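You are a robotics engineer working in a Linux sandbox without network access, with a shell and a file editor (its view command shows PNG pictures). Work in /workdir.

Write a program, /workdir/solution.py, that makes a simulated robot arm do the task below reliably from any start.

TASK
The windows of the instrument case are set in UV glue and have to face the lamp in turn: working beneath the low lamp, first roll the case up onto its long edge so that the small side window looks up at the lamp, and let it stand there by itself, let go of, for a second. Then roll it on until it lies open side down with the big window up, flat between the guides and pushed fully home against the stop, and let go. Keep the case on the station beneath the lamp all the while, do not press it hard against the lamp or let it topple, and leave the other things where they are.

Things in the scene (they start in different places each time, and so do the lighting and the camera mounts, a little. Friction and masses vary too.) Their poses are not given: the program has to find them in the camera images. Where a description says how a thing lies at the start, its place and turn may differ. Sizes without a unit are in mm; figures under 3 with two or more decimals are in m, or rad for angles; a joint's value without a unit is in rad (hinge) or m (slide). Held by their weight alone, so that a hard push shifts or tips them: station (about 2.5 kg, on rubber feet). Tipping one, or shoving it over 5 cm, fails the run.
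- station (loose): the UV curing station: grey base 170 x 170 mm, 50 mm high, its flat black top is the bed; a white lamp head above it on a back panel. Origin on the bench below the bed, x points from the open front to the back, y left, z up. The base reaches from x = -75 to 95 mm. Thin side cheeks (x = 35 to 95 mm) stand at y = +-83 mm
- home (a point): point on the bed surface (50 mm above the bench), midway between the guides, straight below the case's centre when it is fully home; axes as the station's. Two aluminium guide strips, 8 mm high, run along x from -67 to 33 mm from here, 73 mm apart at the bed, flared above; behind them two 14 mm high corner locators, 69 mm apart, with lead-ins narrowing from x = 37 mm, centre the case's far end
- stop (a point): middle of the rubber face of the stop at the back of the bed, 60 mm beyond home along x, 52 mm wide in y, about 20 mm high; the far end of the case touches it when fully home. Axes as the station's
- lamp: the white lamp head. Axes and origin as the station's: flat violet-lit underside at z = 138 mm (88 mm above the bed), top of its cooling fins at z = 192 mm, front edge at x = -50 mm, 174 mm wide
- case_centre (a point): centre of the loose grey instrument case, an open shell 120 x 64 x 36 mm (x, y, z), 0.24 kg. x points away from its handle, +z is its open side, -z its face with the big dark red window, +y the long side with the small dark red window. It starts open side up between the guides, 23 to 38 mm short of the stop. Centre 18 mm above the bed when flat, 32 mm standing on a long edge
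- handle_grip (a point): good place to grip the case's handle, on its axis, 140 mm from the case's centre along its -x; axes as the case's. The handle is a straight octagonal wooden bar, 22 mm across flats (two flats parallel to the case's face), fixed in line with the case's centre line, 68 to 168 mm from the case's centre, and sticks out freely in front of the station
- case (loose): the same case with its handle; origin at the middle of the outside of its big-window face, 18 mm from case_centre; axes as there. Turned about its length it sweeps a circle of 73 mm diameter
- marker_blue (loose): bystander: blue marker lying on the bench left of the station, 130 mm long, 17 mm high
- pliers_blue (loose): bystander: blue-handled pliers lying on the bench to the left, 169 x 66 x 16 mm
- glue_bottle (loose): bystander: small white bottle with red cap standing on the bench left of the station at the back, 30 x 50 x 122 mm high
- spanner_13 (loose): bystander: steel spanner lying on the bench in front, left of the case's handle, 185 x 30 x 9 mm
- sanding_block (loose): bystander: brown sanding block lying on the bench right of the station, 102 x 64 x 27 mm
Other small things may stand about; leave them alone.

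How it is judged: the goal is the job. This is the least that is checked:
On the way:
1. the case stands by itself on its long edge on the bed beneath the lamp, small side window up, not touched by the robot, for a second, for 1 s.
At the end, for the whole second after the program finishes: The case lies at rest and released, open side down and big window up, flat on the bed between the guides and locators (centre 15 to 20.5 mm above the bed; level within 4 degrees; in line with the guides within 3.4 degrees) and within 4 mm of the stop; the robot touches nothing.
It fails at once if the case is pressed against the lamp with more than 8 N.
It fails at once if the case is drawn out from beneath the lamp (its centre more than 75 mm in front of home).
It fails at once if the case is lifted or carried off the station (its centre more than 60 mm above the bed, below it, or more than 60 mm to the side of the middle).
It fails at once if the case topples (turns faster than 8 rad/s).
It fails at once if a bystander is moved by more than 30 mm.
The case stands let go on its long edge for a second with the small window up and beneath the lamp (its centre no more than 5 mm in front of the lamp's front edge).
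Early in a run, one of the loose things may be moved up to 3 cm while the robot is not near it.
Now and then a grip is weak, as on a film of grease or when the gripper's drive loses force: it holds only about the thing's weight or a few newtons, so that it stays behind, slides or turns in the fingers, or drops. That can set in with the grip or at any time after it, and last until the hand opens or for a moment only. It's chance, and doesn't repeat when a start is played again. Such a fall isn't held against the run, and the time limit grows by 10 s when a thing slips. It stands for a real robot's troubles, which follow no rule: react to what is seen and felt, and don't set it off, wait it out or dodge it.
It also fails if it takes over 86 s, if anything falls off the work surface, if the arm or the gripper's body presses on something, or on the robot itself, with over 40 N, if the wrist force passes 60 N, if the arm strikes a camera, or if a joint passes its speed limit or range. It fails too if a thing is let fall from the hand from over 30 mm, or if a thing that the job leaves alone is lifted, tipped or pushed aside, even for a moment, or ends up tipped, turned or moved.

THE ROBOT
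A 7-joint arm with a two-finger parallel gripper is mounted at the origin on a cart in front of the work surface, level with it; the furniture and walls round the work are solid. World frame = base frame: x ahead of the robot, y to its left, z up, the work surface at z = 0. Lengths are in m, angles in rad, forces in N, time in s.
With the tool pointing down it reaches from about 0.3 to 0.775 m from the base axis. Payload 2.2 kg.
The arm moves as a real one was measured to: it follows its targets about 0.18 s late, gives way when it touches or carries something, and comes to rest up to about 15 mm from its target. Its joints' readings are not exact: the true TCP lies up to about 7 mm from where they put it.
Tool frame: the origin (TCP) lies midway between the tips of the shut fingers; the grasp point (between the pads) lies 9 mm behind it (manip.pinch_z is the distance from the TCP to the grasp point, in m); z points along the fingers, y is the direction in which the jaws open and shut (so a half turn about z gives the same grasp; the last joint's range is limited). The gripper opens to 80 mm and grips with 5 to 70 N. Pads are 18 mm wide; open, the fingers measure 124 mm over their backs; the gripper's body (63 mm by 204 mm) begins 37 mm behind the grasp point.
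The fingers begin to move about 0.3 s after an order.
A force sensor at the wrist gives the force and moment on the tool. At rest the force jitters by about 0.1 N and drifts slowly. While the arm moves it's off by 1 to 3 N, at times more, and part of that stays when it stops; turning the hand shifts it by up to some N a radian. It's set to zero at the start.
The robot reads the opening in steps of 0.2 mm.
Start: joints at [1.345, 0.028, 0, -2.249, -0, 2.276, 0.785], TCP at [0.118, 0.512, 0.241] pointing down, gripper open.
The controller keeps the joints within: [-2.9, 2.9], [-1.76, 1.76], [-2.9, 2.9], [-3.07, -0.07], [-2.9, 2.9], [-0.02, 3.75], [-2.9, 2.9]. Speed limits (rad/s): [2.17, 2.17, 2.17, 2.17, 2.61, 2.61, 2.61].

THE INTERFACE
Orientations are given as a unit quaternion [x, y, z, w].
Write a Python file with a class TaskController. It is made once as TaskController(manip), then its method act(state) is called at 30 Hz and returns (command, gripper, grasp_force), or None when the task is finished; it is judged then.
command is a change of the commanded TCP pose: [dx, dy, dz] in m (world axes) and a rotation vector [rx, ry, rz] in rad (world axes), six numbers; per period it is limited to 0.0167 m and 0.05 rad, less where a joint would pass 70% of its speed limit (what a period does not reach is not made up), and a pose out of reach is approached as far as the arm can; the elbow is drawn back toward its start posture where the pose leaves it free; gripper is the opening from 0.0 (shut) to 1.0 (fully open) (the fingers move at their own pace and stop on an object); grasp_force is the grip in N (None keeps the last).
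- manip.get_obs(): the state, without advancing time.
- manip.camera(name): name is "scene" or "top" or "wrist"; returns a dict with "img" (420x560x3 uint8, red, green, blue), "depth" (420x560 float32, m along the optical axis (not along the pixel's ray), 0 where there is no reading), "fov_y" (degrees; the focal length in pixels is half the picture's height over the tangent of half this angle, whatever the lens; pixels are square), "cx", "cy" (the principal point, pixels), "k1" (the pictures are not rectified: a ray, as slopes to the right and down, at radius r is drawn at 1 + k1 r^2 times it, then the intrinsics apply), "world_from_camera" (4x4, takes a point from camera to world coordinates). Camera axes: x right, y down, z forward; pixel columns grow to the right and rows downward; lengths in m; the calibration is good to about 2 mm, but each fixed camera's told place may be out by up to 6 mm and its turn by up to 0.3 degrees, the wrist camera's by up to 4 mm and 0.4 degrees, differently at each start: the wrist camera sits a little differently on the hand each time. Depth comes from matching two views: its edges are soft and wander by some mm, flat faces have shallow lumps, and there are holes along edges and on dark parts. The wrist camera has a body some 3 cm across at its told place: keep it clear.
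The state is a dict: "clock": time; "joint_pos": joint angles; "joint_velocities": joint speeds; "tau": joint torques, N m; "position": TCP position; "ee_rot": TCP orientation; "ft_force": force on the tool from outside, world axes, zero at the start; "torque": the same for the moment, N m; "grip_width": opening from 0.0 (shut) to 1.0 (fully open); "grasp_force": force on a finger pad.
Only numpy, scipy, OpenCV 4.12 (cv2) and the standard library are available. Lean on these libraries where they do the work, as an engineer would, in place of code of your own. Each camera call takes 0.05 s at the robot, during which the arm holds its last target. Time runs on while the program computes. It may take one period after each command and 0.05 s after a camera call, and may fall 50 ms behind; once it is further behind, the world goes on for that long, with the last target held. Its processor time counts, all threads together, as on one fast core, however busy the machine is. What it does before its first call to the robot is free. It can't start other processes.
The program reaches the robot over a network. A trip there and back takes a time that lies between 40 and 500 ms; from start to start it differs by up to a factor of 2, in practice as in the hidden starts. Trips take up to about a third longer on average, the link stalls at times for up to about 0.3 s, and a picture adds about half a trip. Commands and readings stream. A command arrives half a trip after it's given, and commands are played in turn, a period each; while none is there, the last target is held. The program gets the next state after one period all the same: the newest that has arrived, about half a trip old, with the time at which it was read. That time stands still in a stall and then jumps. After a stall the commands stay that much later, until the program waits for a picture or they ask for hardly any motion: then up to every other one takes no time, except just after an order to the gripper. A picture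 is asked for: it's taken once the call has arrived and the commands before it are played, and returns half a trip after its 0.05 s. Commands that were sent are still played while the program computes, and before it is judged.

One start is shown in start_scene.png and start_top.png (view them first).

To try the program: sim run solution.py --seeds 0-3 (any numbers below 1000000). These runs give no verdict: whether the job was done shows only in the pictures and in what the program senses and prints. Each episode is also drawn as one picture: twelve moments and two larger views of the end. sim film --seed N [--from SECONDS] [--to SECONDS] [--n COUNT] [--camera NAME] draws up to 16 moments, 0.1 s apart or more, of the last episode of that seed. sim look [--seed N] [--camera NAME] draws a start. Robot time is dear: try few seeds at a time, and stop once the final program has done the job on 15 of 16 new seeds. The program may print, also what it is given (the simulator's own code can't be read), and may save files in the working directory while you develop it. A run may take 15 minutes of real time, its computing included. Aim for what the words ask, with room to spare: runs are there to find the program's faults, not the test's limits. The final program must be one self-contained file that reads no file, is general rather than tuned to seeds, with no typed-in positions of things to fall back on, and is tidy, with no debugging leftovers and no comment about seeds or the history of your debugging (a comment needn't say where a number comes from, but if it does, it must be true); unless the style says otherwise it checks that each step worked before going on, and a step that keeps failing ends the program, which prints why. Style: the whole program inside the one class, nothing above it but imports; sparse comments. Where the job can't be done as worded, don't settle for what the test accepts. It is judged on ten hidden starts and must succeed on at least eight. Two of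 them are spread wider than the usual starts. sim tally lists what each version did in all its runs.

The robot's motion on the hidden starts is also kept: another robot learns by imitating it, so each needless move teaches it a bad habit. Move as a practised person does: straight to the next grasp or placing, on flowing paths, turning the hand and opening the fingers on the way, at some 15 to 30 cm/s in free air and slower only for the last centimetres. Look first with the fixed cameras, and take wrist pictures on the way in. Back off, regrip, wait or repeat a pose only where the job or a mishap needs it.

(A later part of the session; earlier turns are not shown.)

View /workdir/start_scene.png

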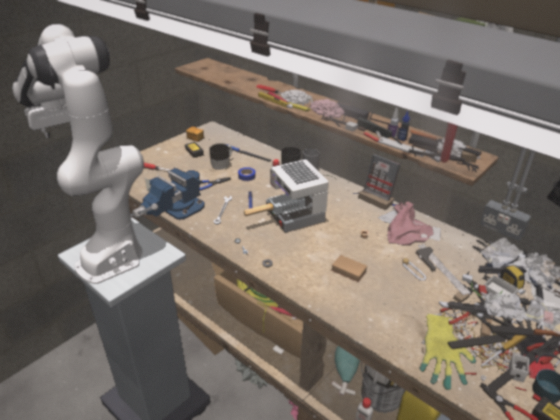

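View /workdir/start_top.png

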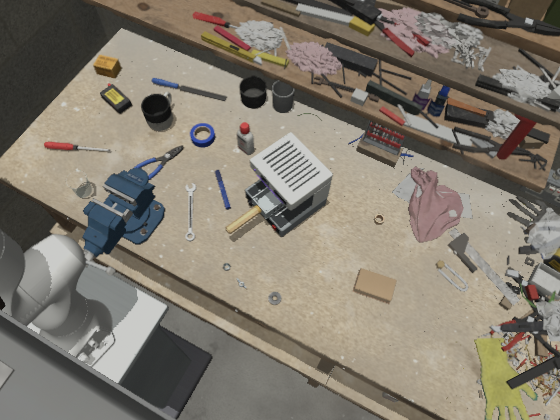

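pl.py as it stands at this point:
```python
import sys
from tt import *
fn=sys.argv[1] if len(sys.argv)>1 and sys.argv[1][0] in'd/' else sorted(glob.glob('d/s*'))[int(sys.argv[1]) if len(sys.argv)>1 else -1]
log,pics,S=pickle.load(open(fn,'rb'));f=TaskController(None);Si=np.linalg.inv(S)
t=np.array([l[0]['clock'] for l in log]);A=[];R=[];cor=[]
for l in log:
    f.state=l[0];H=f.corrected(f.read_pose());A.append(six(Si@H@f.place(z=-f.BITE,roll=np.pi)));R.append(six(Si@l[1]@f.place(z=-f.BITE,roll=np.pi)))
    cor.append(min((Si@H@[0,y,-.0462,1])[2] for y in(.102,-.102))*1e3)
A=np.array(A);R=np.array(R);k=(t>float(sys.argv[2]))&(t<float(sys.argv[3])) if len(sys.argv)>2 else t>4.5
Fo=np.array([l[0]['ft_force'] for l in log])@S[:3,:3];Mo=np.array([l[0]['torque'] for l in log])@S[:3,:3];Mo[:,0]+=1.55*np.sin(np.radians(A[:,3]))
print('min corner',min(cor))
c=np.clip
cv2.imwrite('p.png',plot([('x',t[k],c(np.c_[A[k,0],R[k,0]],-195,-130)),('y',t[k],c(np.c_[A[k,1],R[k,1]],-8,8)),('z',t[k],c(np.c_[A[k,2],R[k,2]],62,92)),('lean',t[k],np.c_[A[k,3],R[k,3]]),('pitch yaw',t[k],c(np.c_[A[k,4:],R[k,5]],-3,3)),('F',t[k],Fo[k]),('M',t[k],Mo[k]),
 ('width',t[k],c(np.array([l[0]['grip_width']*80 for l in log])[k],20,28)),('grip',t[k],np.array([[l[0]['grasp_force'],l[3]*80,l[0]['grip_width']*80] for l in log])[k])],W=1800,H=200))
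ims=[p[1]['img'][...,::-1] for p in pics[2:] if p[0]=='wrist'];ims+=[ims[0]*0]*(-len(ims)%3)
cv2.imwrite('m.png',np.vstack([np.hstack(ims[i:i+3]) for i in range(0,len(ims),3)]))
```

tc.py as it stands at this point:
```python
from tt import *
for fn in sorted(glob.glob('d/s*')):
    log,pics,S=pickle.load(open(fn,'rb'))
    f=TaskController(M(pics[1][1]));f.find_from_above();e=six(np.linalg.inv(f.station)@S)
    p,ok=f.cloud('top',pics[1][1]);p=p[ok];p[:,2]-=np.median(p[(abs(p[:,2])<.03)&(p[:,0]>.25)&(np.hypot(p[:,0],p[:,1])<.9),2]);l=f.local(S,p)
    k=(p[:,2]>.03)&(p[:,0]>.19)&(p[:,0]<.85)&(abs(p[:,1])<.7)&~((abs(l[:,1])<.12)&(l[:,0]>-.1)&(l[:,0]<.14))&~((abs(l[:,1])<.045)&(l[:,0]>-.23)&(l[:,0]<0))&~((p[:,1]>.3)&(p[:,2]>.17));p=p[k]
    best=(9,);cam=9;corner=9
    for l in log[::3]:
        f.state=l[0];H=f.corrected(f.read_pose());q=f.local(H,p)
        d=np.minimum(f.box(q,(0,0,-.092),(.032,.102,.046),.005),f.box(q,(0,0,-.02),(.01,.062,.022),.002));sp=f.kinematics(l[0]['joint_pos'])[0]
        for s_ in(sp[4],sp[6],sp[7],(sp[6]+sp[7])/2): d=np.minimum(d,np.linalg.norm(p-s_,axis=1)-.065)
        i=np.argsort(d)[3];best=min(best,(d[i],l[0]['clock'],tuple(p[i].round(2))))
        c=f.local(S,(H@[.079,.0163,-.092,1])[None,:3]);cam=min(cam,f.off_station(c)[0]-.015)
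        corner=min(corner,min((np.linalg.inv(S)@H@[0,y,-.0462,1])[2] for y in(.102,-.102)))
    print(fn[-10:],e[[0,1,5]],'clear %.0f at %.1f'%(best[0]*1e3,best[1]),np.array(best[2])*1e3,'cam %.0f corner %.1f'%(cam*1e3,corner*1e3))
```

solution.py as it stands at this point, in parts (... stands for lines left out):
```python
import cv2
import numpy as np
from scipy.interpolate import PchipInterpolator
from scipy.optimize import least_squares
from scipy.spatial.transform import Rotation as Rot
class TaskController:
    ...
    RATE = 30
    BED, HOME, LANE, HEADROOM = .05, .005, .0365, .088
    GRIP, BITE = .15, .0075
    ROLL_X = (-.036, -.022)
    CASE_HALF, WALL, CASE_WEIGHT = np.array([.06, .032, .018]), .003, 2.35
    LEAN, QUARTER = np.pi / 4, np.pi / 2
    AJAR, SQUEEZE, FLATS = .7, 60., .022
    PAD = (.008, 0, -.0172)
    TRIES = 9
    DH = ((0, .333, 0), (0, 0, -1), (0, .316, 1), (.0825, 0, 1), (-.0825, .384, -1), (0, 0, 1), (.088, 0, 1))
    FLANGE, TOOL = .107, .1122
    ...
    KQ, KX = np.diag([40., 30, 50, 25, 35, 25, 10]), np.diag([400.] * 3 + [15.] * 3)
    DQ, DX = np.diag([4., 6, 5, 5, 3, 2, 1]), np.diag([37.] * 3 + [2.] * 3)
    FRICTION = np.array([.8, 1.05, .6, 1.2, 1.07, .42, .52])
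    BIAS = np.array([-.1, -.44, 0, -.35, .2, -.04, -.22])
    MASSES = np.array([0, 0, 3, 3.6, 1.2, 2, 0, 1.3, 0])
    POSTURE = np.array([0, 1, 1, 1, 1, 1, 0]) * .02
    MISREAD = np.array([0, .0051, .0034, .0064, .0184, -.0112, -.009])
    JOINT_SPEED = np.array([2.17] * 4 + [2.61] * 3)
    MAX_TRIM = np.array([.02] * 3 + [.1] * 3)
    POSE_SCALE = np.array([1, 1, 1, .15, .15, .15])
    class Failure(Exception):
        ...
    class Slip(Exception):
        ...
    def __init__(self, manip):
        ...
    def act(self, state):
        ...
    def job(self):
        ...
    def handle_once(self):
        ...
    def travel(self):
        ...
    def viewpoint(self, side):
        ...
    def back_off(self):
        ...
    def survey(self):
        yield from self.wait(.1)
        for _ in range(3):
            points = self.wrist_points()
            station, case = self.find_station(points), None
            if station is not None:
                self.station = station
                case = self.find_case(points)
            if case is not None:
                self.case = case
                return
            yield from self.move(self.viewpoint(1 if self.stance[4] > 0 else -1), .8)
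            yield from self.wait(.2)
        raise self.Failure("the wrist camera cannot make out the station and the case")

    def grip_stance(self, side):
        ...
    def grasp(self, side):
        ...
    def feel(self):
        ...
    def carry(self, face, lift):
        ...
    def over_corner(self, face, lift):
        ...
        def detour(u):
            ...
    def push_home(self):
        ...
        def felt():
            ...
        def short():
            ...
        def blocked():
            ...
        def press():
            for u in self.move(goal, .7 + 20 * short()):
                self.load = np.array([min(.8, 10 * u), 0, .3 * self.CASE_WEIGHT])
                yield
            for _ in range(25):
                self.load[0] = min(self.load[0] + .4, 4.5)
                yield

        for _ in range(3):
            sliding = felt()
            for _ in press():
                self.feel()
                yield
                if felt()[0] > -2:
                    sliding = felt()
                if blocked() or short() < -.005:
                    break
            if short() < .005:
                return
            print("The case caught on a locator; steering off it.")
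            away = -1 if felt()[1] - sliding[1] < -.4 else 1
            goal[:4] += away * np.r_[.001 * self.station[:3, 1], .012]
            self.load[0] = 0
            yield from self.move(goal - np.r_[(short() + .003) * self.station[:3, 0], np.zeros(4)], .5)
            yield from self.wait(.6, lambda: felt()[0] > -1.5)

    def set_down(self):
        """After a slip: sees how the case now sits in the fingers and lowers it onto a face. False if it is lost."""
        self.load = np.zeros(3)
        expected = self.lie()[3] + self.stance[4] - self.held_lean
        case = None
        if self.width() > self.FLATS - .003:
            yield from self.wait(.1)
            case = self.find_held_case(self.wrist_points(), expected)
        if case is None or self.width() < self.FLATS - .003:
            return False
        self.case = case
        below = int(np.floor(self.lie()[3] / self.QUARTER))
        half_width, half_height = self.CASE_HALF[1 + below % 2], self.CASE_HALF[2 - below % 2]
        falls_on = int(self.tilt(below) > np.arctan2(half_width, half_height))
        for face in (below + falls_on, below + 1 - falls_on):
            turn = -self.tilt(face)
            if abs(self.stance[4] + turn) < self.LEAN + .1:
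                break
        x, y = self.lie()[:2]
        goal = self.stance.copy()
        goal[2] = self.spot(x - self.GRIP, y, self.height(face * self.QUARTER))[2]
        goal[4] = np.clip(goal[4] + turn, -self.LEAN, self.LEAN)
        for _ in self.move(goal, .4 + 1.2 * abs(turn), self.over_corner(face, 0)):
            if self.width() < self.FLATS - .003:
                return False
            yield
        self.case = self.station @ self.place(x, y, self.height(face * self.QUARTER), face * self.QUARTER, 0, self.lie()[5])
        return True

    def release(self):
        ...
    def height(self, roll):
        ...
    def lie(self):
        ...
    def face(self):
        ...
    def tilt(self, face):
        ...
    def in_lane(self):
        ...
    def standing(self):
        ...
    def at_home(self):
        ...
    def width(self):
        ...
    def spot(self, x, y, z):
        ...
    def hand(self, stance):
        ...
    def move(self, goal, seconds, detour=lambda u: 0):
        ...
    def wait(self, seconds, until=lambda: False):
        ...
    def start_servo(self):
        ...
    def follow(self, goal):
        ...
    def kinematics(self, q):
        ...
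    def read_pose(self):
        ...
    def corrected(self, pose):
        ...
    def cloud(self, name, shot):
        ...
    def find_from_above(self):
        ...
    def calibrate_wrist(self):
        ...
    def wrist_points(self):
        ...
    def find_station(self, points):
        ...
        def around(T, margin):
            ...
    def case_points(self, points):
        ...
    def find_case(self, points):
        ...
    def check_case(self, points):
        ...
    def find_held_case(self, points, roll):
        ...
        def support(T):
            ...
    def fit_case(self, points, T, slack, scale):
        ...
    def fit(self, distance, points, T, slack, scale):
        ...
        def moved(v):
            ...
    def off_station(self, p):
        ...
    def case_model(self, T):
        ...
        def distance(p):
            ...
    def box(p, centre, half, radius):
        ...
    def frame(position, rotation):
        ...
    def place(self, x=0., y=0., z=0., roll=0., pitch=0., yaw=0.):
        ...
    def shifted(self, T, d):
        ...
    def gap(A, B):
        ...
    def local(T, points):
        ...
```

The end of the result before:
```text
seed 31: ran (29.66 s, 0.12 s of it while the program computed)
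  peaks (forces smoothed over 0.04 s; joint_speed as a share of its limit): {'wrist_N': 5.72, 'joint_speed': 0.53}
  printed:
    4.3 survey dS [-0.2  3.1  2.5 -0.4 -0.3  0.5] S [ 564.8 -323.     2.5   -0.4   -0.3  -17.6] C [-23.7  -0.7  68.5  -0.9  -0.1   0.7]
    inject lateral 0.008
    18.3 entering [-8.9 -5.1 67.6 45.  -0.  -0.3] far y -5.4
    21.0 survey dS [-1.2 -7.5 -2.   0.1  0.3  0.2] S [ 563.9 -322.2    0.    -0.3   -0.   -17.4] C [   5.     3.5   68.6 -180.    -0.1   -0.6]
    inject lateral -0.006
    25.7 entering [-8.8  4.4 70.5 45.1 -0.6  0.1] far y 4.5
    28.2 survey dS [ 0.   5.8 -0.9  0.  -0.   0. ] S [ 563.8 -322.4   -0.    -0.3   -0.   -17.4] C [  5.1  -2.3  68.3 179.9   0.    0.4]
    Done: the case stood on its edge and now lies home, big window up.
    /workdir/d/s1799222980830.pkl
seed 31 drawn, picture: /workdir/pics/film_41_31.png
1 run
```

```bash
cd /workdir; sed -i 's/{1:.008,2:-.006}/{1:.004,2:-.005}/' injA.py; sim run injA.py --seeds 107 | grep -v "check\|release"
```

```text
seed 107: ran (35.7 s, 0.05 s of it while the program computed)
  peaks (forces smoothed over 0.04 s; joint_speed as a share of its limit): {'wrist_N': 9.17, 'joint_speed': 0.51}
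  printed:
    4.6 survey dS [ 2.3  9.5  0.8  0.  -0.3 -1.4] S [ 575.8 -318.1    0.8    0.    -0.3  -20.2] C [-25.6  -1.7  68.3  -0.1   0.2   1.4]
    The grip gave way; setting the case down to take hold again.
    inject lateral 0.004
    21.8 entering [-9.3 -1.9 68.9 44.3 -0.1  0.1] far y -1.8
    The case caught on a locator; steering off it.
    The case caught on a locator; steering off it.
    The case caught on a locator; steering off it.
    27.1 survey dS [-1.  -5.2 -0.1  0.1 -0.3 -0.5] S [ 574.4 -318.9    1.8    0.1   -0.5  -20.7] C [ -8.1   3.5  69.  180.   -0.1  -0.3]
    inject lateral -0.005
    29.5 entering [-9.8  8.6 68.  43.   0.3 -0.2] far y 8.4
    The case caught on a locator; steering off it.
    34.3 survey dS [ 0.1  5.  -0.7 -0.  -0.   0.1] S [ 574.6 -318.9    1.9    0.1   -0.6  -20.6] C [   5.2   -2.1   69.  -179.8   -0.1    0.4]
    Done: the case stood on its edge and now lies home, big window up.
    /workdir/d/s1799223191522.pkl
seed 107 drawn, picture: /workdir/pics/film_42_107.png
1 run
```

```bash
cd /workdir; python3 pl.py -1 20.5 33
```

View /workdir/p.png

```text
min corner 25.35828636028102
```

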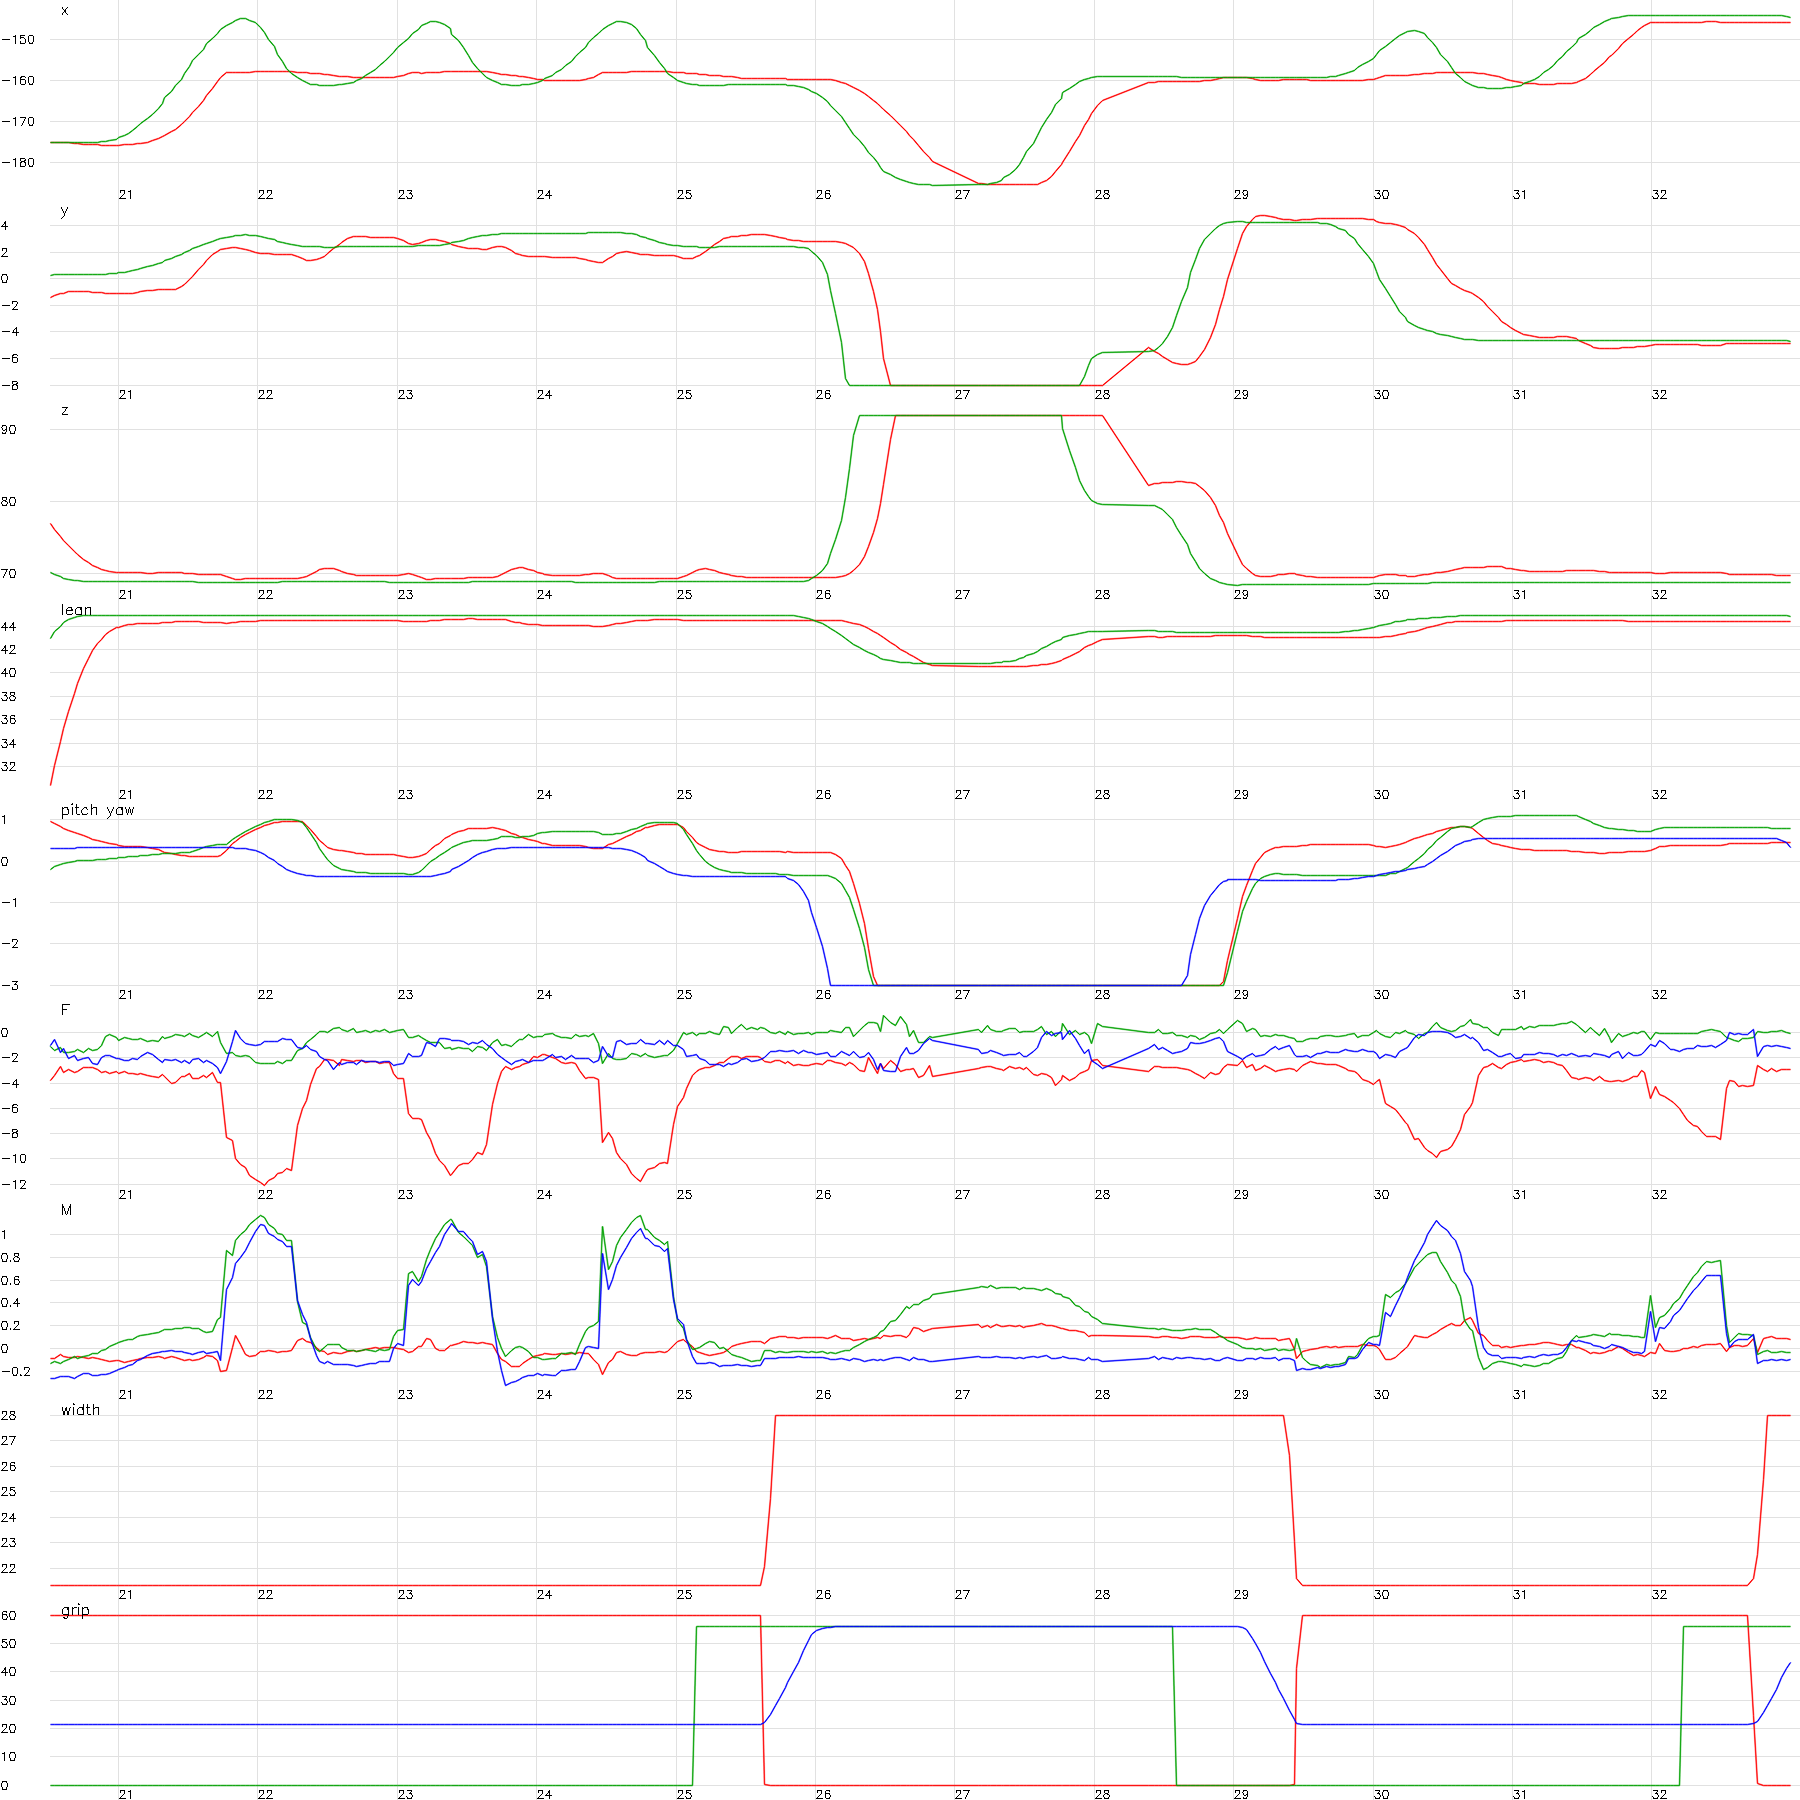

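```bash
cd /workdir; python3 - <<'E'
exec(open('ed.py').read())
rep("            away = -1 if felt()[1] - sliding[1] < -.4 else 1\n","            away = away or (-1 if felt()[1] - sliding[1] < -.4 else 1)\n")
block("            self.load[0] = 0\n            yield from self.move(goal - ","    def set_down","            yield from ease_off()\n\n")
rep("        for _ in range(3):\n            sliding",'''        def ease_off():
            self.load[0] = 0
            yield from self.move(goal - np.r_[(short() + .003) * self.station[:3, 0], np.zeros(4)], .5)
            yield from self.wait(.6, lambda: felt()[0] > -1.5)

        _, y, _, _, _, yaw = self.lie()
        if abs(y + yaw * self.CASE_HALF[0]) > .002:
            yield from ease_off()
        away = 0
        for _ in range(3):
            sliding''')
save()
E
(cat dev.py; sed -n '/^Base2/,$p' injA.py) > injB.py; sim run injB.py --seeds 107 | grep -v "check\|release"
```

```text
seed 107: ran (38.14 s, 0.06 s of it while the program computed)
  peaks (forces smoothed over 0.04 s; joint_speed as a share of its limit): {'wrist_N': 9.3, 'joint_speed': 0.51}
  printed:
    4.6 survey dS [ 2.3  9.5  0.8  0.  -0.3 -1.4] S [ 575.8 -318.1    0.8    0.    -0.3  -20.2] C [-25.6  -1.7  68.3  -0.1   0.2   1.4]
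    The grip gave way; setting the case down to take hold again.
    inject lateral 0.004
    22.3 entering [-9.4 -1.4 69.3 44.3 -0.1 -0.1] far y -1.5
    The case caught on a locator; steering off it.
    The case caught on a locator; steering off it.
    The case caught on a locator; steering off it.
    27.5 survey dS [-0.8 -5.3  0.2  0.1 -0.3 -0.6] S [ 574.5 -319.     2.     0.1   -0.6  -20.8] C [  -8.8    3.6   69.  -180.    -0.3    1.2]
    inject lateral -0.005
    31.2 entering [-9.6  0.7 69.6 44.7  0.1  0.3] far y 1.0
    The case caught on a locator; steering off it.
    The case caught on a locator; steering off it.
    36.7 survey dS [ 0.   5.1 -0.7 -0.   0.   0.2] S [ 574.6 -319.     1.9    0.1   -0.6  -20.6] C [   4.8    0.6   69.  -179.8   -0.2    0.8]
    Done: the case stood on its edge and now lies home, big window up.
    /workdir/d/s1799223431569.pkl
seed 107 drawn, picture: /workdir/pics/film_43_107.png
1 run
```

```bash
cd /workdir; python3 pl.py -1 21 35.5
```

View /workdir/p.png

```text
min corner 25.319838047172194
```

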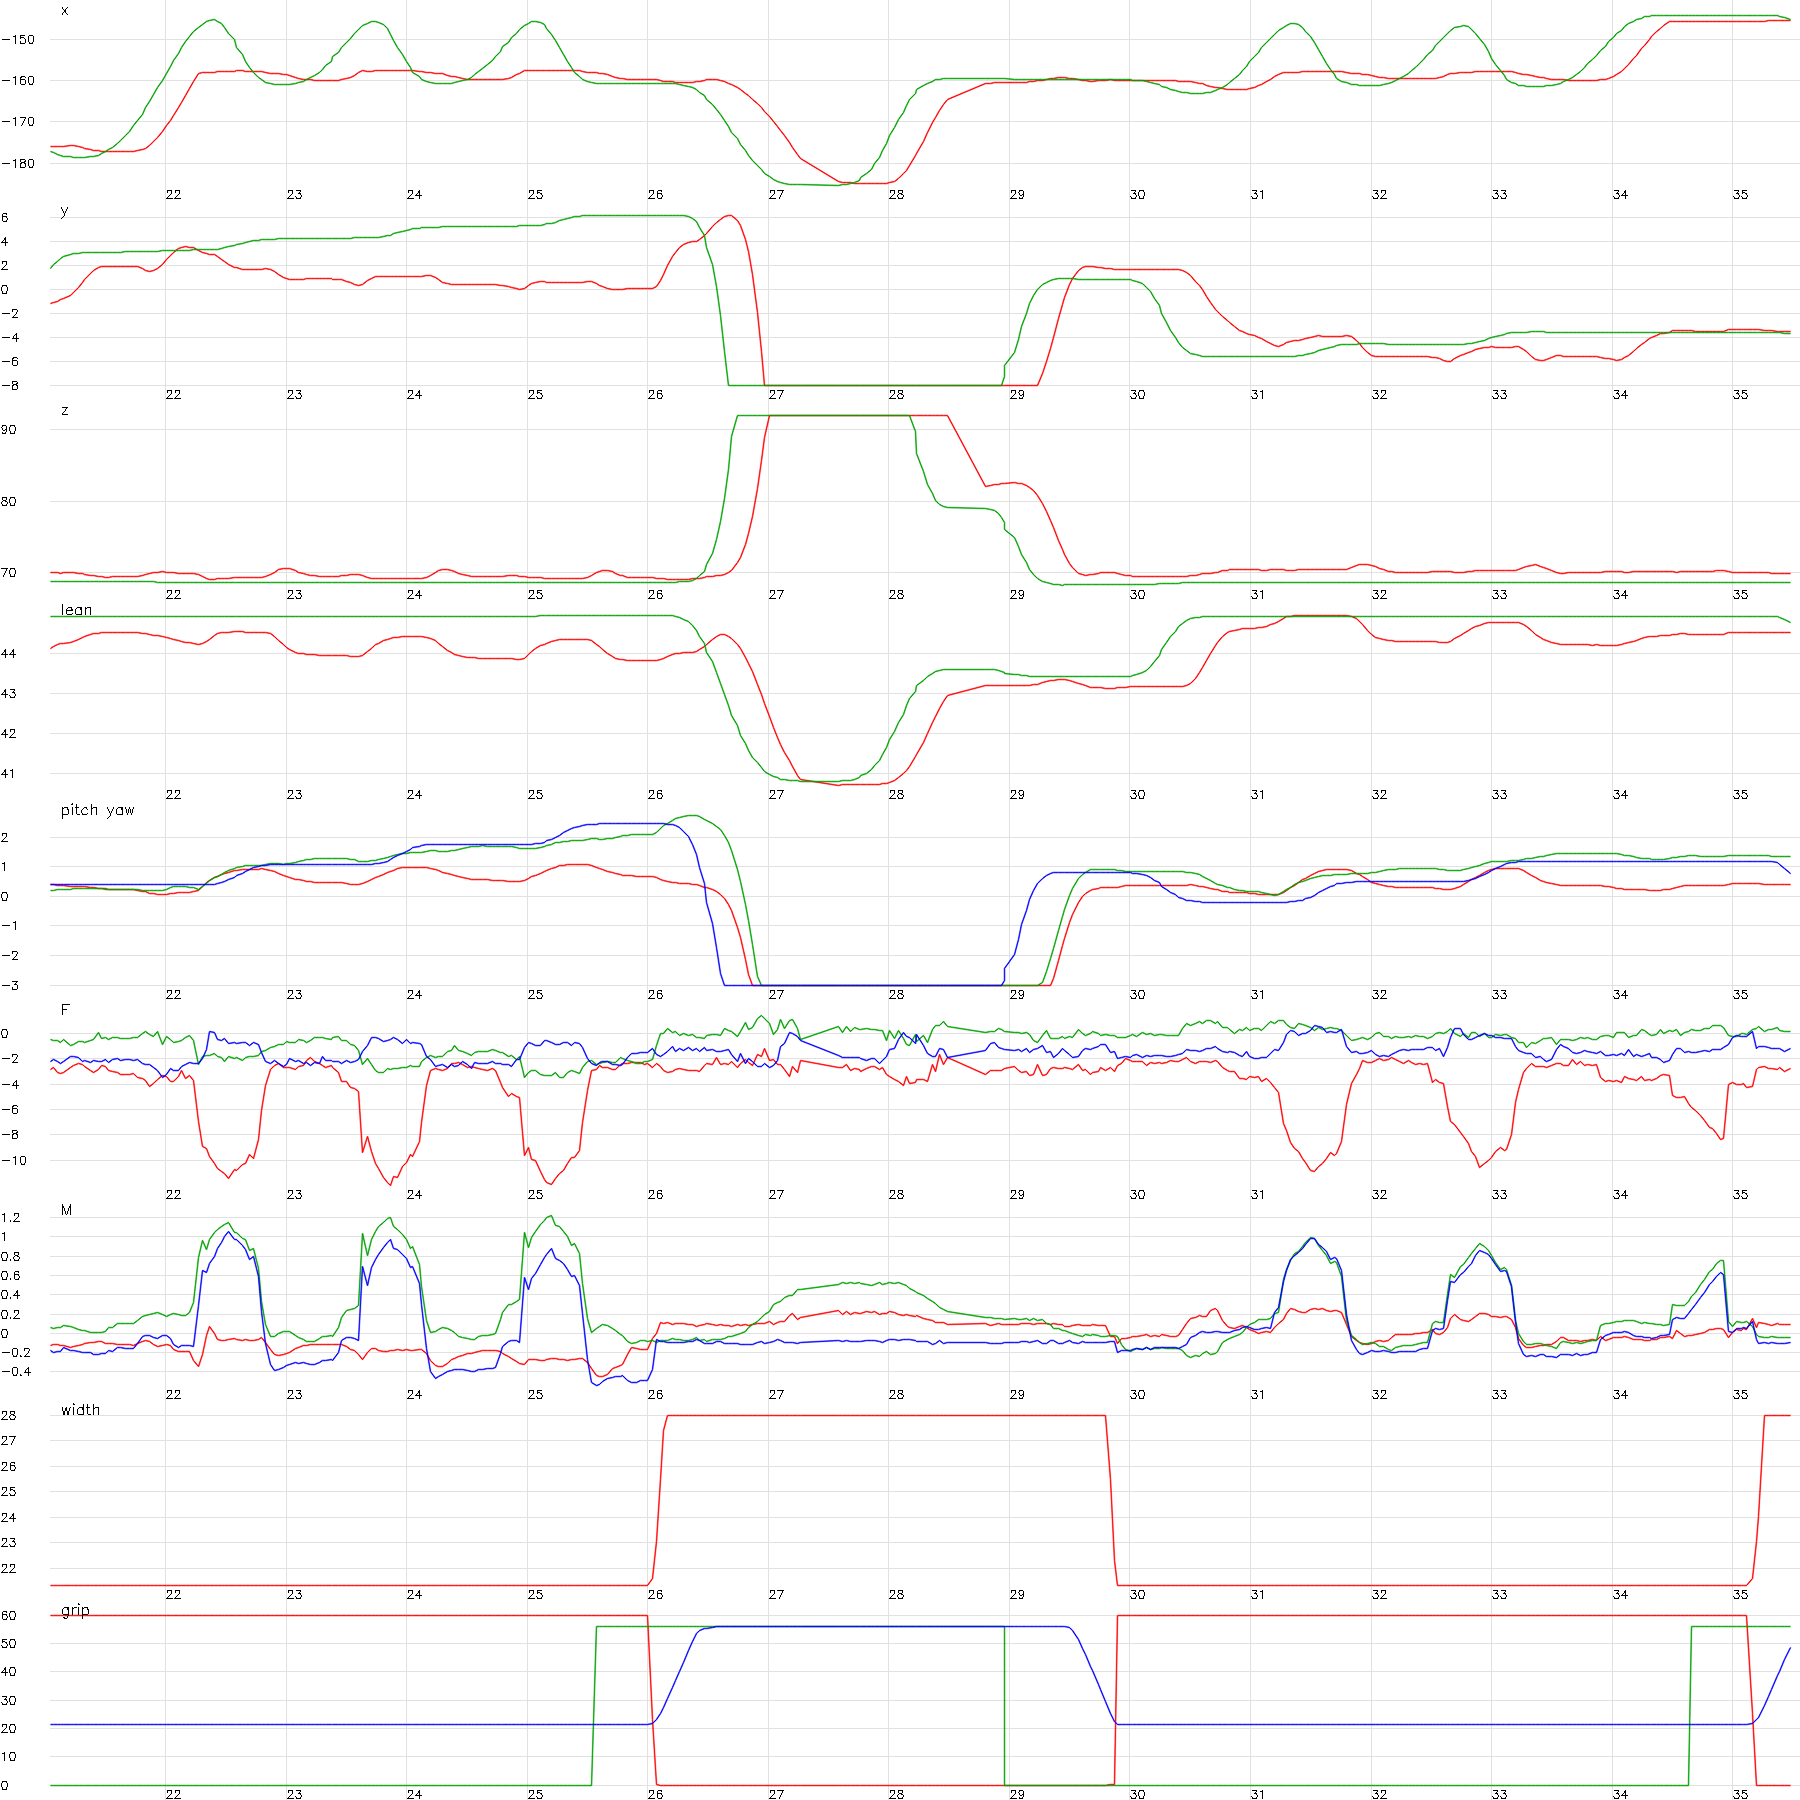

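```bash
cd /workdir; python3 - <<'E'
exec(open('ed.py').read())
rep("                if felt()[0] > -2:\n","                if short() > .02:\n")
rep("sliding[1] < -.4","sliding[1] < -.6")
save()
E
(cat dev.py; sed -n '/^Base2/,$p' injA.py) > injB.py; sim run injB.py --seeds 107 | grep -v "check\|release"
```

```text
seed 107: ran (34.72 s, 0.16 s of it while the program computed)
  peaks (forces smoothed over 0.04 s; joint_speed as a share of its limit): {'wrist_N': 9.44, 'joint_speed': 0.51}
  printed:
    4.6 survey dS [ 2.3  9.5  0.8  0.  -0.3 -1.4] S [ 575.8 -318.1    0.8    0.    -0.3  -20.2] C [-25.6  -1.7  68.3  -0.1   0.2   1.4]
    inject lateral 0.004
    18.7 entering [-9.6 -1.9 69.3 44.4 -0.2 -0.3] far y -2.2
    The case caught on a locator; steering off it.
    22.6 survey dS [-0.9 -5.2 -0.   0.1 -0.3 -0.5] S [ 574.5 -318.9    1.9    0.1   -0.6  -20.7] C [   5.2    3.2   69.  -179.9   -0.2   -0.3]
    inject lateral -0.005
    27.9 entering [-9.1 -0.9 69.2 44.7 -0.   0.2] far y -0.7
    The case caught on a locator; steering off it.
    The case caught on a locator; steering off it.
    33.3 survey dS [ 0.   5.1 -0.7 -0.   0.   0.1] S [ 574.5 -318.9    1.9    0.1   -0.5  -20.6] C [   4.7    0.6   69.  -179.9   -0.2    1.2]
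    Done: the case stood on its edge and now lies home, big window up.
    /workdir/d/s1799223625647.pkl
seed 107 drawn, picture: /workdir/pics/film_44_107.png
1 run
```

```bash
cd /workdir; md5sum solution.py; sim run solution.py --seeds 200-215 | grep -v "printed:\|drawn"
```

```text
4cd8808c7a579af0c2bf266dbdd5102e  solution.py
seed 200: ran (29.33 s)
  peaks (forces smoothed over 0.04 s; joint_speed as a share of its limit): {'wrist_N': 4.42, 'joint_speed': 0.53}
    The grip gave way; setting the case down to take hold again.
    The grip gave way; setting the case down to take hold again.
    Done: the case stood on its edge and now lies home, big window up.
seed 201: ran (22.8 s)
  peaks (forces smoothed over 0.04 s; joint_speed as a share of its limit): {'wrist_N': 4.76, 'joint_speed': 0.53}
    Done: the case stood on its edge and now lies home, big window up.
seed 202: ran (22.88 s)
  peaks (forces smoothed over 0.04 s; joint_speed as a share of its limit): {'wrist_N': 3.85, 'joint_speed': 0.55}
    Done: the case stood on its edge and now lies home, big window up.
seed 203: ran (23.35 s)
  peaks (forces smoothed over 0.04 s; joint_speed as a share of its limit): {'wrist_N': 4.91, 'joint_speed': 0.51}
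    Done: the case stood on its edge and now lies home, big window up.
seed 204: ran (22.9 s)
  peaks (forces smoothed over 0.04 s; joint_speed as a share of its limit): {'wrist_N': 4.61, 'joint_speed': 0.55}
    Done: the case stood on its edge and now lies home, big window up.
seed 205: ran (31.07 s)
  peaks (forces smoothed over 0.04 s; joint_speed as a share of its limit): {'wrist_N': 4.32, 'joint_speed': 0.53}
    The grip gave way; setting the case down to take hold again.
    Done: the case stood on its edge and now lies home, big window up.
seed 206: ran (25.69 s)
  peaks (forces smoothed over 0.04 s; joint_speed as a share of its limit): {'wrist_N': 5.19, 'joint_speed': 0.52}
    The grip gave way; setting the case down to take hold again.
    Done: the case stood on its edge and now lies home, big window up.
seed 207: ran (23.08 s, 0.05 s of it while the program computed)
  peaks (forces smoothed over 0.04 s; joint_speed as a share of its limit): {'wrist_N': 4.84, 'joint_speed': 0.57}
    Done: the case stood on its edge and now lies home, big window up.
seed 208: ran (27.02 s)
  peaks (forces smoothed over 0.04 s; joint_speed as a share of its limit): {'wrist_N': 5.09, 'joint_speed': 0.53}
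    The grip gave way; setting the case down to take hold again.
    Done: the case stood on its edge and now lies home, big window up.
seed 209: ran (22.28 s)
  peaks (forces smoothed over 0.04 s; joint_speed as a share of its limit): {'wrist_N': 4.71, 'joint_speed': 0.53}
    Done: the case stood on its edge and now lies home, big window up.
seed 210: ran (26.2 s, 0.06 s of it while the program computed)
  peaks (forces smoothed over 0.04 s; joint_speed as a share of its limit): {'wrist_N': 5.28, 'joint_speed': 0.53}
    The grip gave way; setting the case down to take hold again.
    Done: the case stood on its edge and now lies home, big window up.
seed 211: ran (26.65 s)
  peaks (forces smoothed over 0.04 s; joint_speed as a share of its limit): {'wrist_N': 5.51, 'joint_speed': 0.53}
    The grip gave way; setting the case down to take hold again.
    Done: the case stood on its edge and now lies home, big window up.
seed 212: ran (28.02 s, 0.05 s of it while the program computed)
  peaks (forces smoothed over 0.04 s; joint_speed as a share of its limit): {'wrist_N': 5.64, 'joint_speed': 0.57}
    The grip gave way; setting the case down to take hold again.
    Done: the case stood on its edge and now lies home, big window up.
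seed 213: ran (21.88 s, 0.05 s of it while the program computed)
  peaks (forces smoothed over 0.04 s; joint_speed as a share of its limit): {'wrist_N': 4.43, 'joint_speed': 0.54}
    Done: the case stood on its edge and now lies home, big window up.
seed 214: ran (23.59 s)
  peaks (forces smoothed over 0.04 s; joint_speed as a share of its limit): {'wrist_N': 4.77, 'joint_speed': 0.56}
    Done: the case stood on its edge and now lies home, big window up.
seed 215: ran (22.34 s, 0.05 s of it while the program computed)
  peaks (forces smoothed over 0.04 s; joint_speed as a share of its limit): {'wrist_N': 4.99, 'joint_speed': 0.5}
    Done: the case stood on its edge and now lies home, big window up.
16 run
```

```bash
cd /workdir; python3 - <<'E'
import cv2,glob,numpy as np
ims=[]
for s in range(200,216):
    im=cv2.imread(sorted(glob.glob(f'pics/film_*_{s}.png'))[-1])[675:]
    a=np.hstack([cv2.resize(im[:330,:560],(305,180)),cv2.resize(im[90:330,720:1000],(210,180))]);cv2.putText(a,str(s),(120,172),0,.6,(0,255,255),2);ims.append(a)
cv2.imwrite('m.png',np.vstack([np.hstack(ims[i:i+4]) for i in range(0,16,4)]))
E
sim film --seed 205 --from 5 --to 28 --n 16 --camera wrist; sim film --seed 200 --from 5 --to 27 --n 16 --camera wrist; for s in 206 208 210; do sim run dev.py --seeds $s | grep "seed.*ran\|release\|gave"; done; python3 tc.py | tail -8
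```

View /workdir/m.png

```text
picture: /workdir/pics/part_0_205.png
picture: /workdir/pics/part_1_200.png
seed 206: ran (22.27 s, 0.07 s of it while the program computed)
    9.9 release: width 21.3..21.3 force 60..60
    18.9 release: width 21.3..21.3 force 60..60
seed 208: ran (22.77 s)
    9.8 release: width 21.3..21.3 force 60..60
    19.2 release: width 21.3..21.3 force 60..60
seed 210: ran (22.65 s, 0.1 s of it while the program computed)
    10.1 release: width 21.3..21.3 force 60..60
    19.2 release: width 21.3..21.3 force 60..60
855822.pkl [ 1.3  8.4 -1.6] clear 75 at 4.0 [380.  30. 110.] cam 10 corner 25.3
980830.pkl [-1.4  3.3  0.8] clear 68 at 3.6 [360.  60. 140.] cam 11 corner 24.1
191522.pkl [ 1.4  8.2 -1.7] clear 75 at 4.0 [380.  30. 110.] cam 11 corner 25.4
431569.pkl [ 1.4  8.2 -1.8] clear 75 at 4.0 [380.  30. 110.] cam 10 corner 25.3
625647.pkl [ 1.3  8.3 -1.7] clear 75 at 4.0 [380.  30. 110.] cam 10 corner 25.1
303894.pkl [-0.3  5.1 -0.3] clear 66 at 3.7 [350.  30. 140.] cam 11 corner 25.1
412225.pkl [-2.   6.8  1.3] clear 73 at 3.8 [410.  70. 110.] cam 12 corner 23.7
529463.pkl [-2.2  8.3  0.6] clear 63 at 4.0 [350.  40. 130.] cam 11 corner 23.6
```

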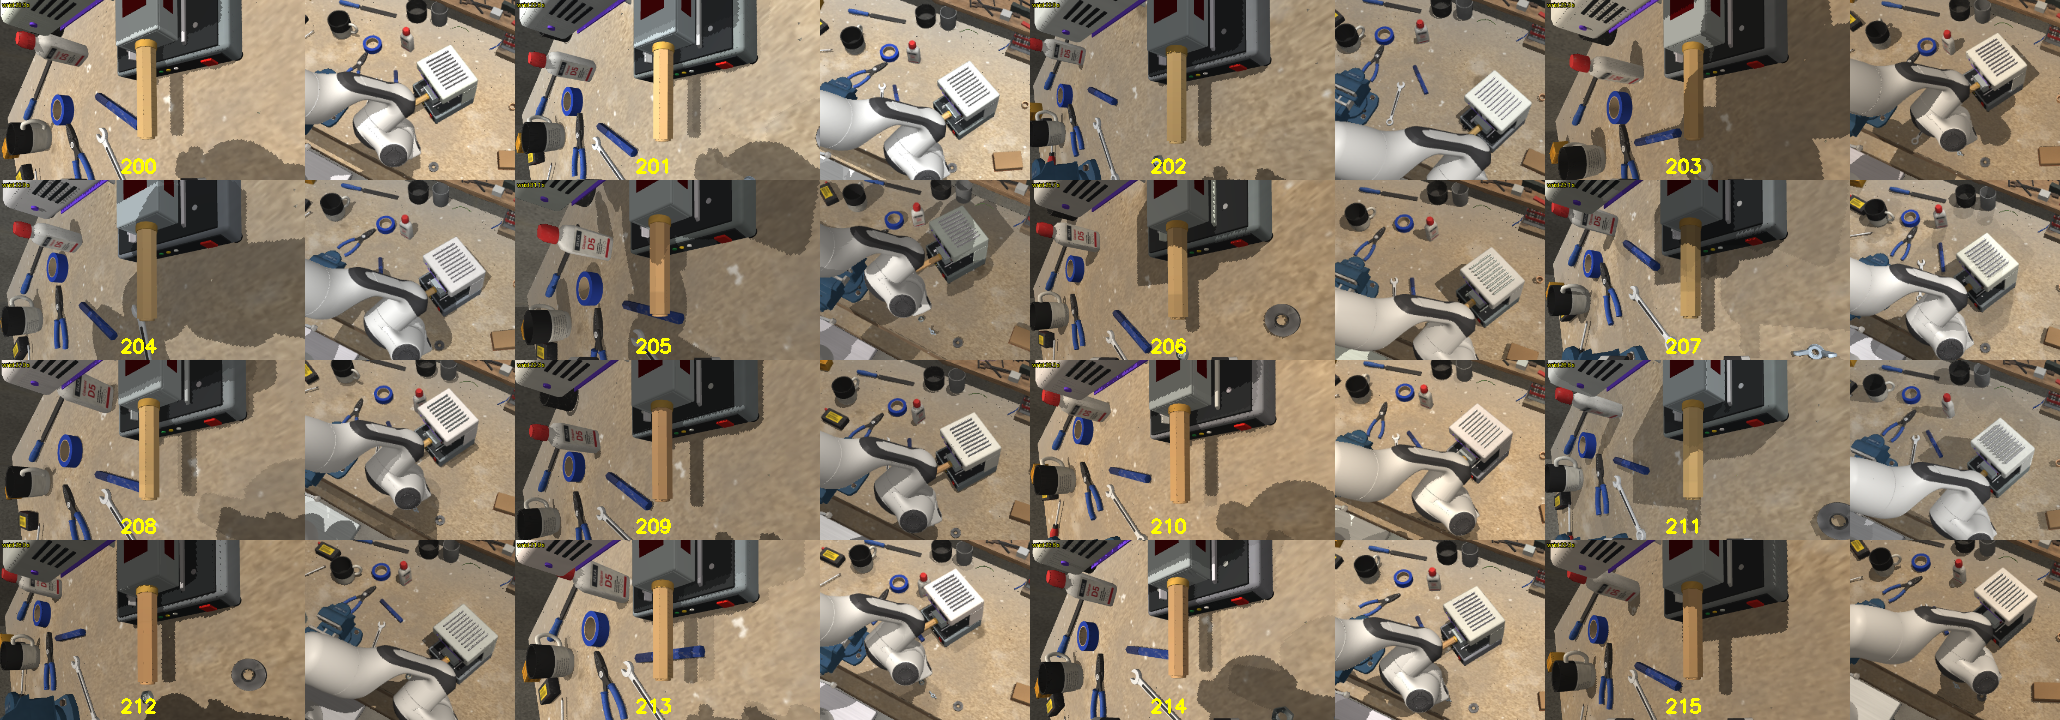

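```bash
cd /workdir; sim film --seed 213 --from 0 --to 21.8 --n 4 --camera top; sim film --seed 213 --from 4.3 --to 15 --n 12 --camera wrist; sim tally | tail -8; md5sum solution.py
```

View /workdir/pics/part_0_205.png

View /workdir/pics/part_1_200.png

```text
picture: /workdir/pics/part_2_213.png
picture: /workdir/pics/part_3_213.png
version 15, injA.py: 1 runs, on seeds 31; peak wrist force 6 N, highest fall 0 mm, largest shift of a thing to be left alone 1 mm
version 16, dev.py: 1 runs, on seeds 107; peak wrist force 6 N, highest fall 0 mm, largest shift of a thing to be left alone 1 mm
version 17, injA.py: 1 runs, on seeds 31; peak wrist force 6 N, highest fall 0 mm, largest shift of a thing to be left alone 1 mm
version 18, injA.py: 1 runs, on seeds 107; peak wrist force 9 N, highest fall 0 mm, largest shift of a thing to be left alone 1 mm
version 19, injB.py: 1 runs, on seeds 107; peak wrist force 9 N, highest fall 0 mm, largest shift of a thing to be left alone 1 mm
version 20, injB.py: 1 runs, on seeds 107; peak wrist force 9 N, highest fall 0 mm, largest shift of a thing to be left alone 1 mm
version 21, solution.py as it stands: 16 runs, on seeds 200-215; peak wrist force 6 N, highest fall 0 mm, largest shift of a thing to be left alone 1 mm
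version 22, dev.py: 3 runs, on seeds 206,208,210; peak wrist force 5 N, highest fall 0 mm, largest shift of a thing to be left alone 1 mm
4cd8808c7a579af0c2bf266dbdd5102e  solution.py
```

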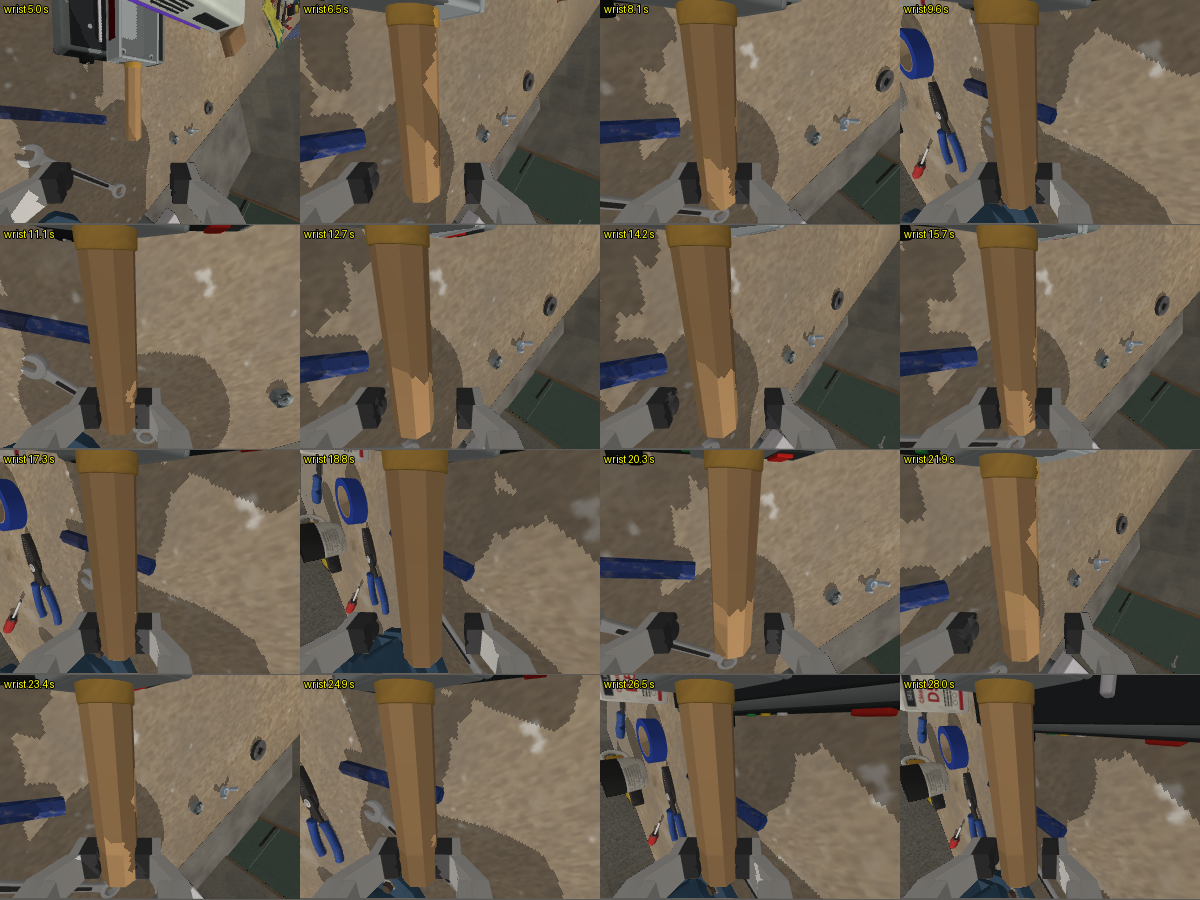

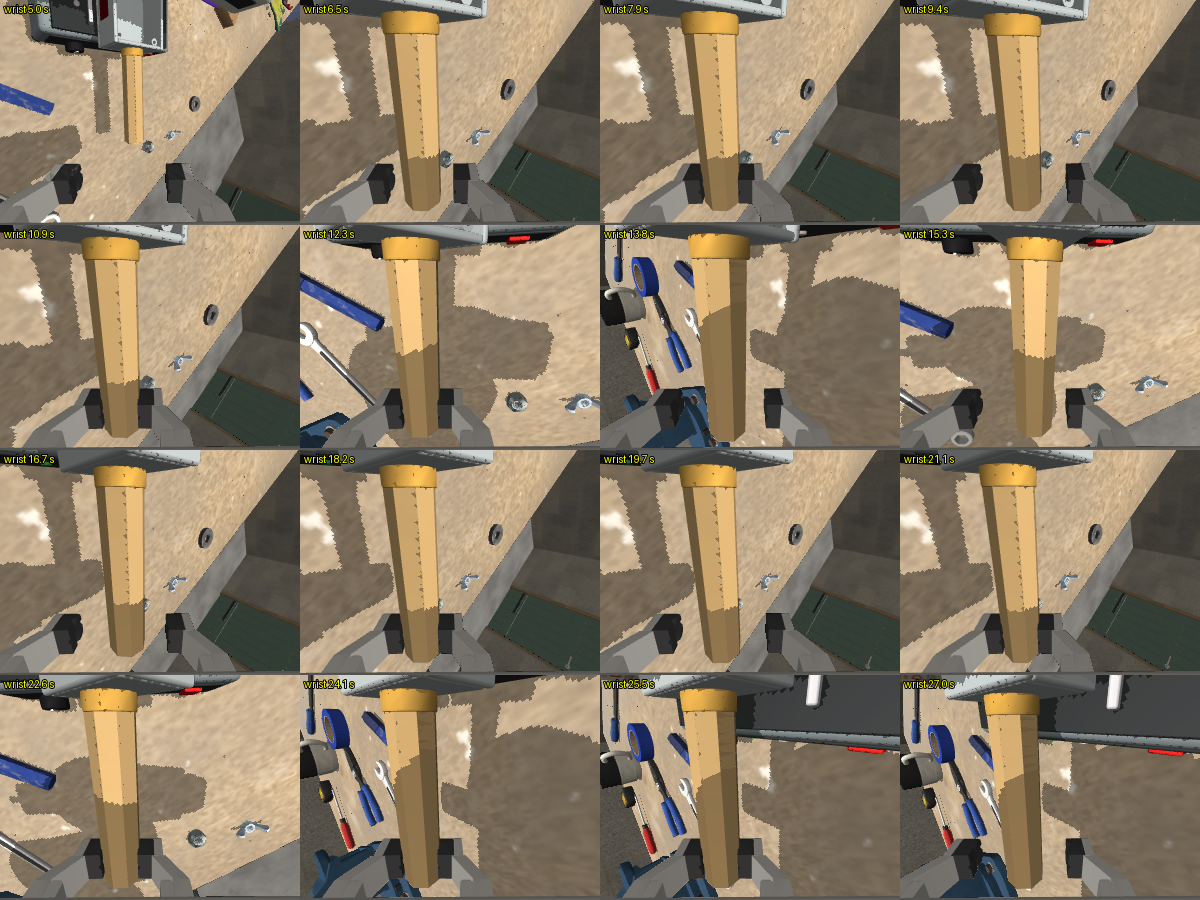

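```bash
cd /workdir; sim tally | cut -c1-190 | head -16; mkdir -p dev_files; mv $(ls *.py | grep -v '^solution.py$') *.pkl o.txt m.png p.png p1.png d dev_files/; rm -rf __pycache__; ls; md5sum solution.py; grep -n "seed\|open(\|pickle" solution.py
```

```text
versions 1-10: 24 runs
version 11, dev.py: 4 runs, on seeds 20-23; peak wrist force 6 N, highest fall 0 mm, largest shift of a thing to be left alone 1 mm
version 12, injA.py: 1 runs, on seeds 30; peak wrist force 10 N, highest fall 0 mm, largest shift of a thing to be left alone 1 mm
version 13, solution.py: 8 runs, on seeds 100-107; peak wrist force 9 N, highest fall 0 mm, largest shift of a thing to be left alone 1 mm
version 14, dev.py: 1 runs, on seeds 107; peak wrist force 9 N, highest fall 0 mm, largest shift of a thing to be left alone 1 mm
version 15, injA.py: 1 runs, on seeds 31; peak wrist force 6 N, highest fall 0 mm, largest shift of a thing to be left alone 1 mm
version 16, dev.py: 1 runs, on seeds 107; peak wrist force 6 N, highest fall 0 mm, largest shift of a thing to be left alone 1 mm
version 17, injA.py: 1 runs, on seeds 31; peak wrist force 6 N, highest fall 0 mm, largest shift of a thing to be left alone 1 mm
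version 18, injA.py: 1 runs, on seeds 107; peak wrist force 9 N, highest fall 0 mm, largest shift of a thing to be left alone 1 mm
version 19, injB.py: 1 runs, on seeds 107; peak wrist force 9 N, highest fall 0 mm, largest shift of a thing to be left alone 1 mm
version 20, injB.py: 1 runs, on seeds 107; peak wrist force 9 N, highest fall 0 mm, largest shift of a thing to be left alone 1 mm
version 21, solution.py as it stands: 16 runs, on seeds 200-215; peak wrist force 6 N, highest fall 0 mm, largest shift of a thing to be left alone 1 mm
version 22, dev.py: 3 runs, on seeds 206,208,210; peak wrist force 5 N, highest fall 0 mm, largest shift of a thing to be left alone 1 mm
dev_files
p2.png
pics
solution.py
start_scene.png
start_top.png
4cd8808c7a579af0c2bf266dbdd5102e  solution.py
```

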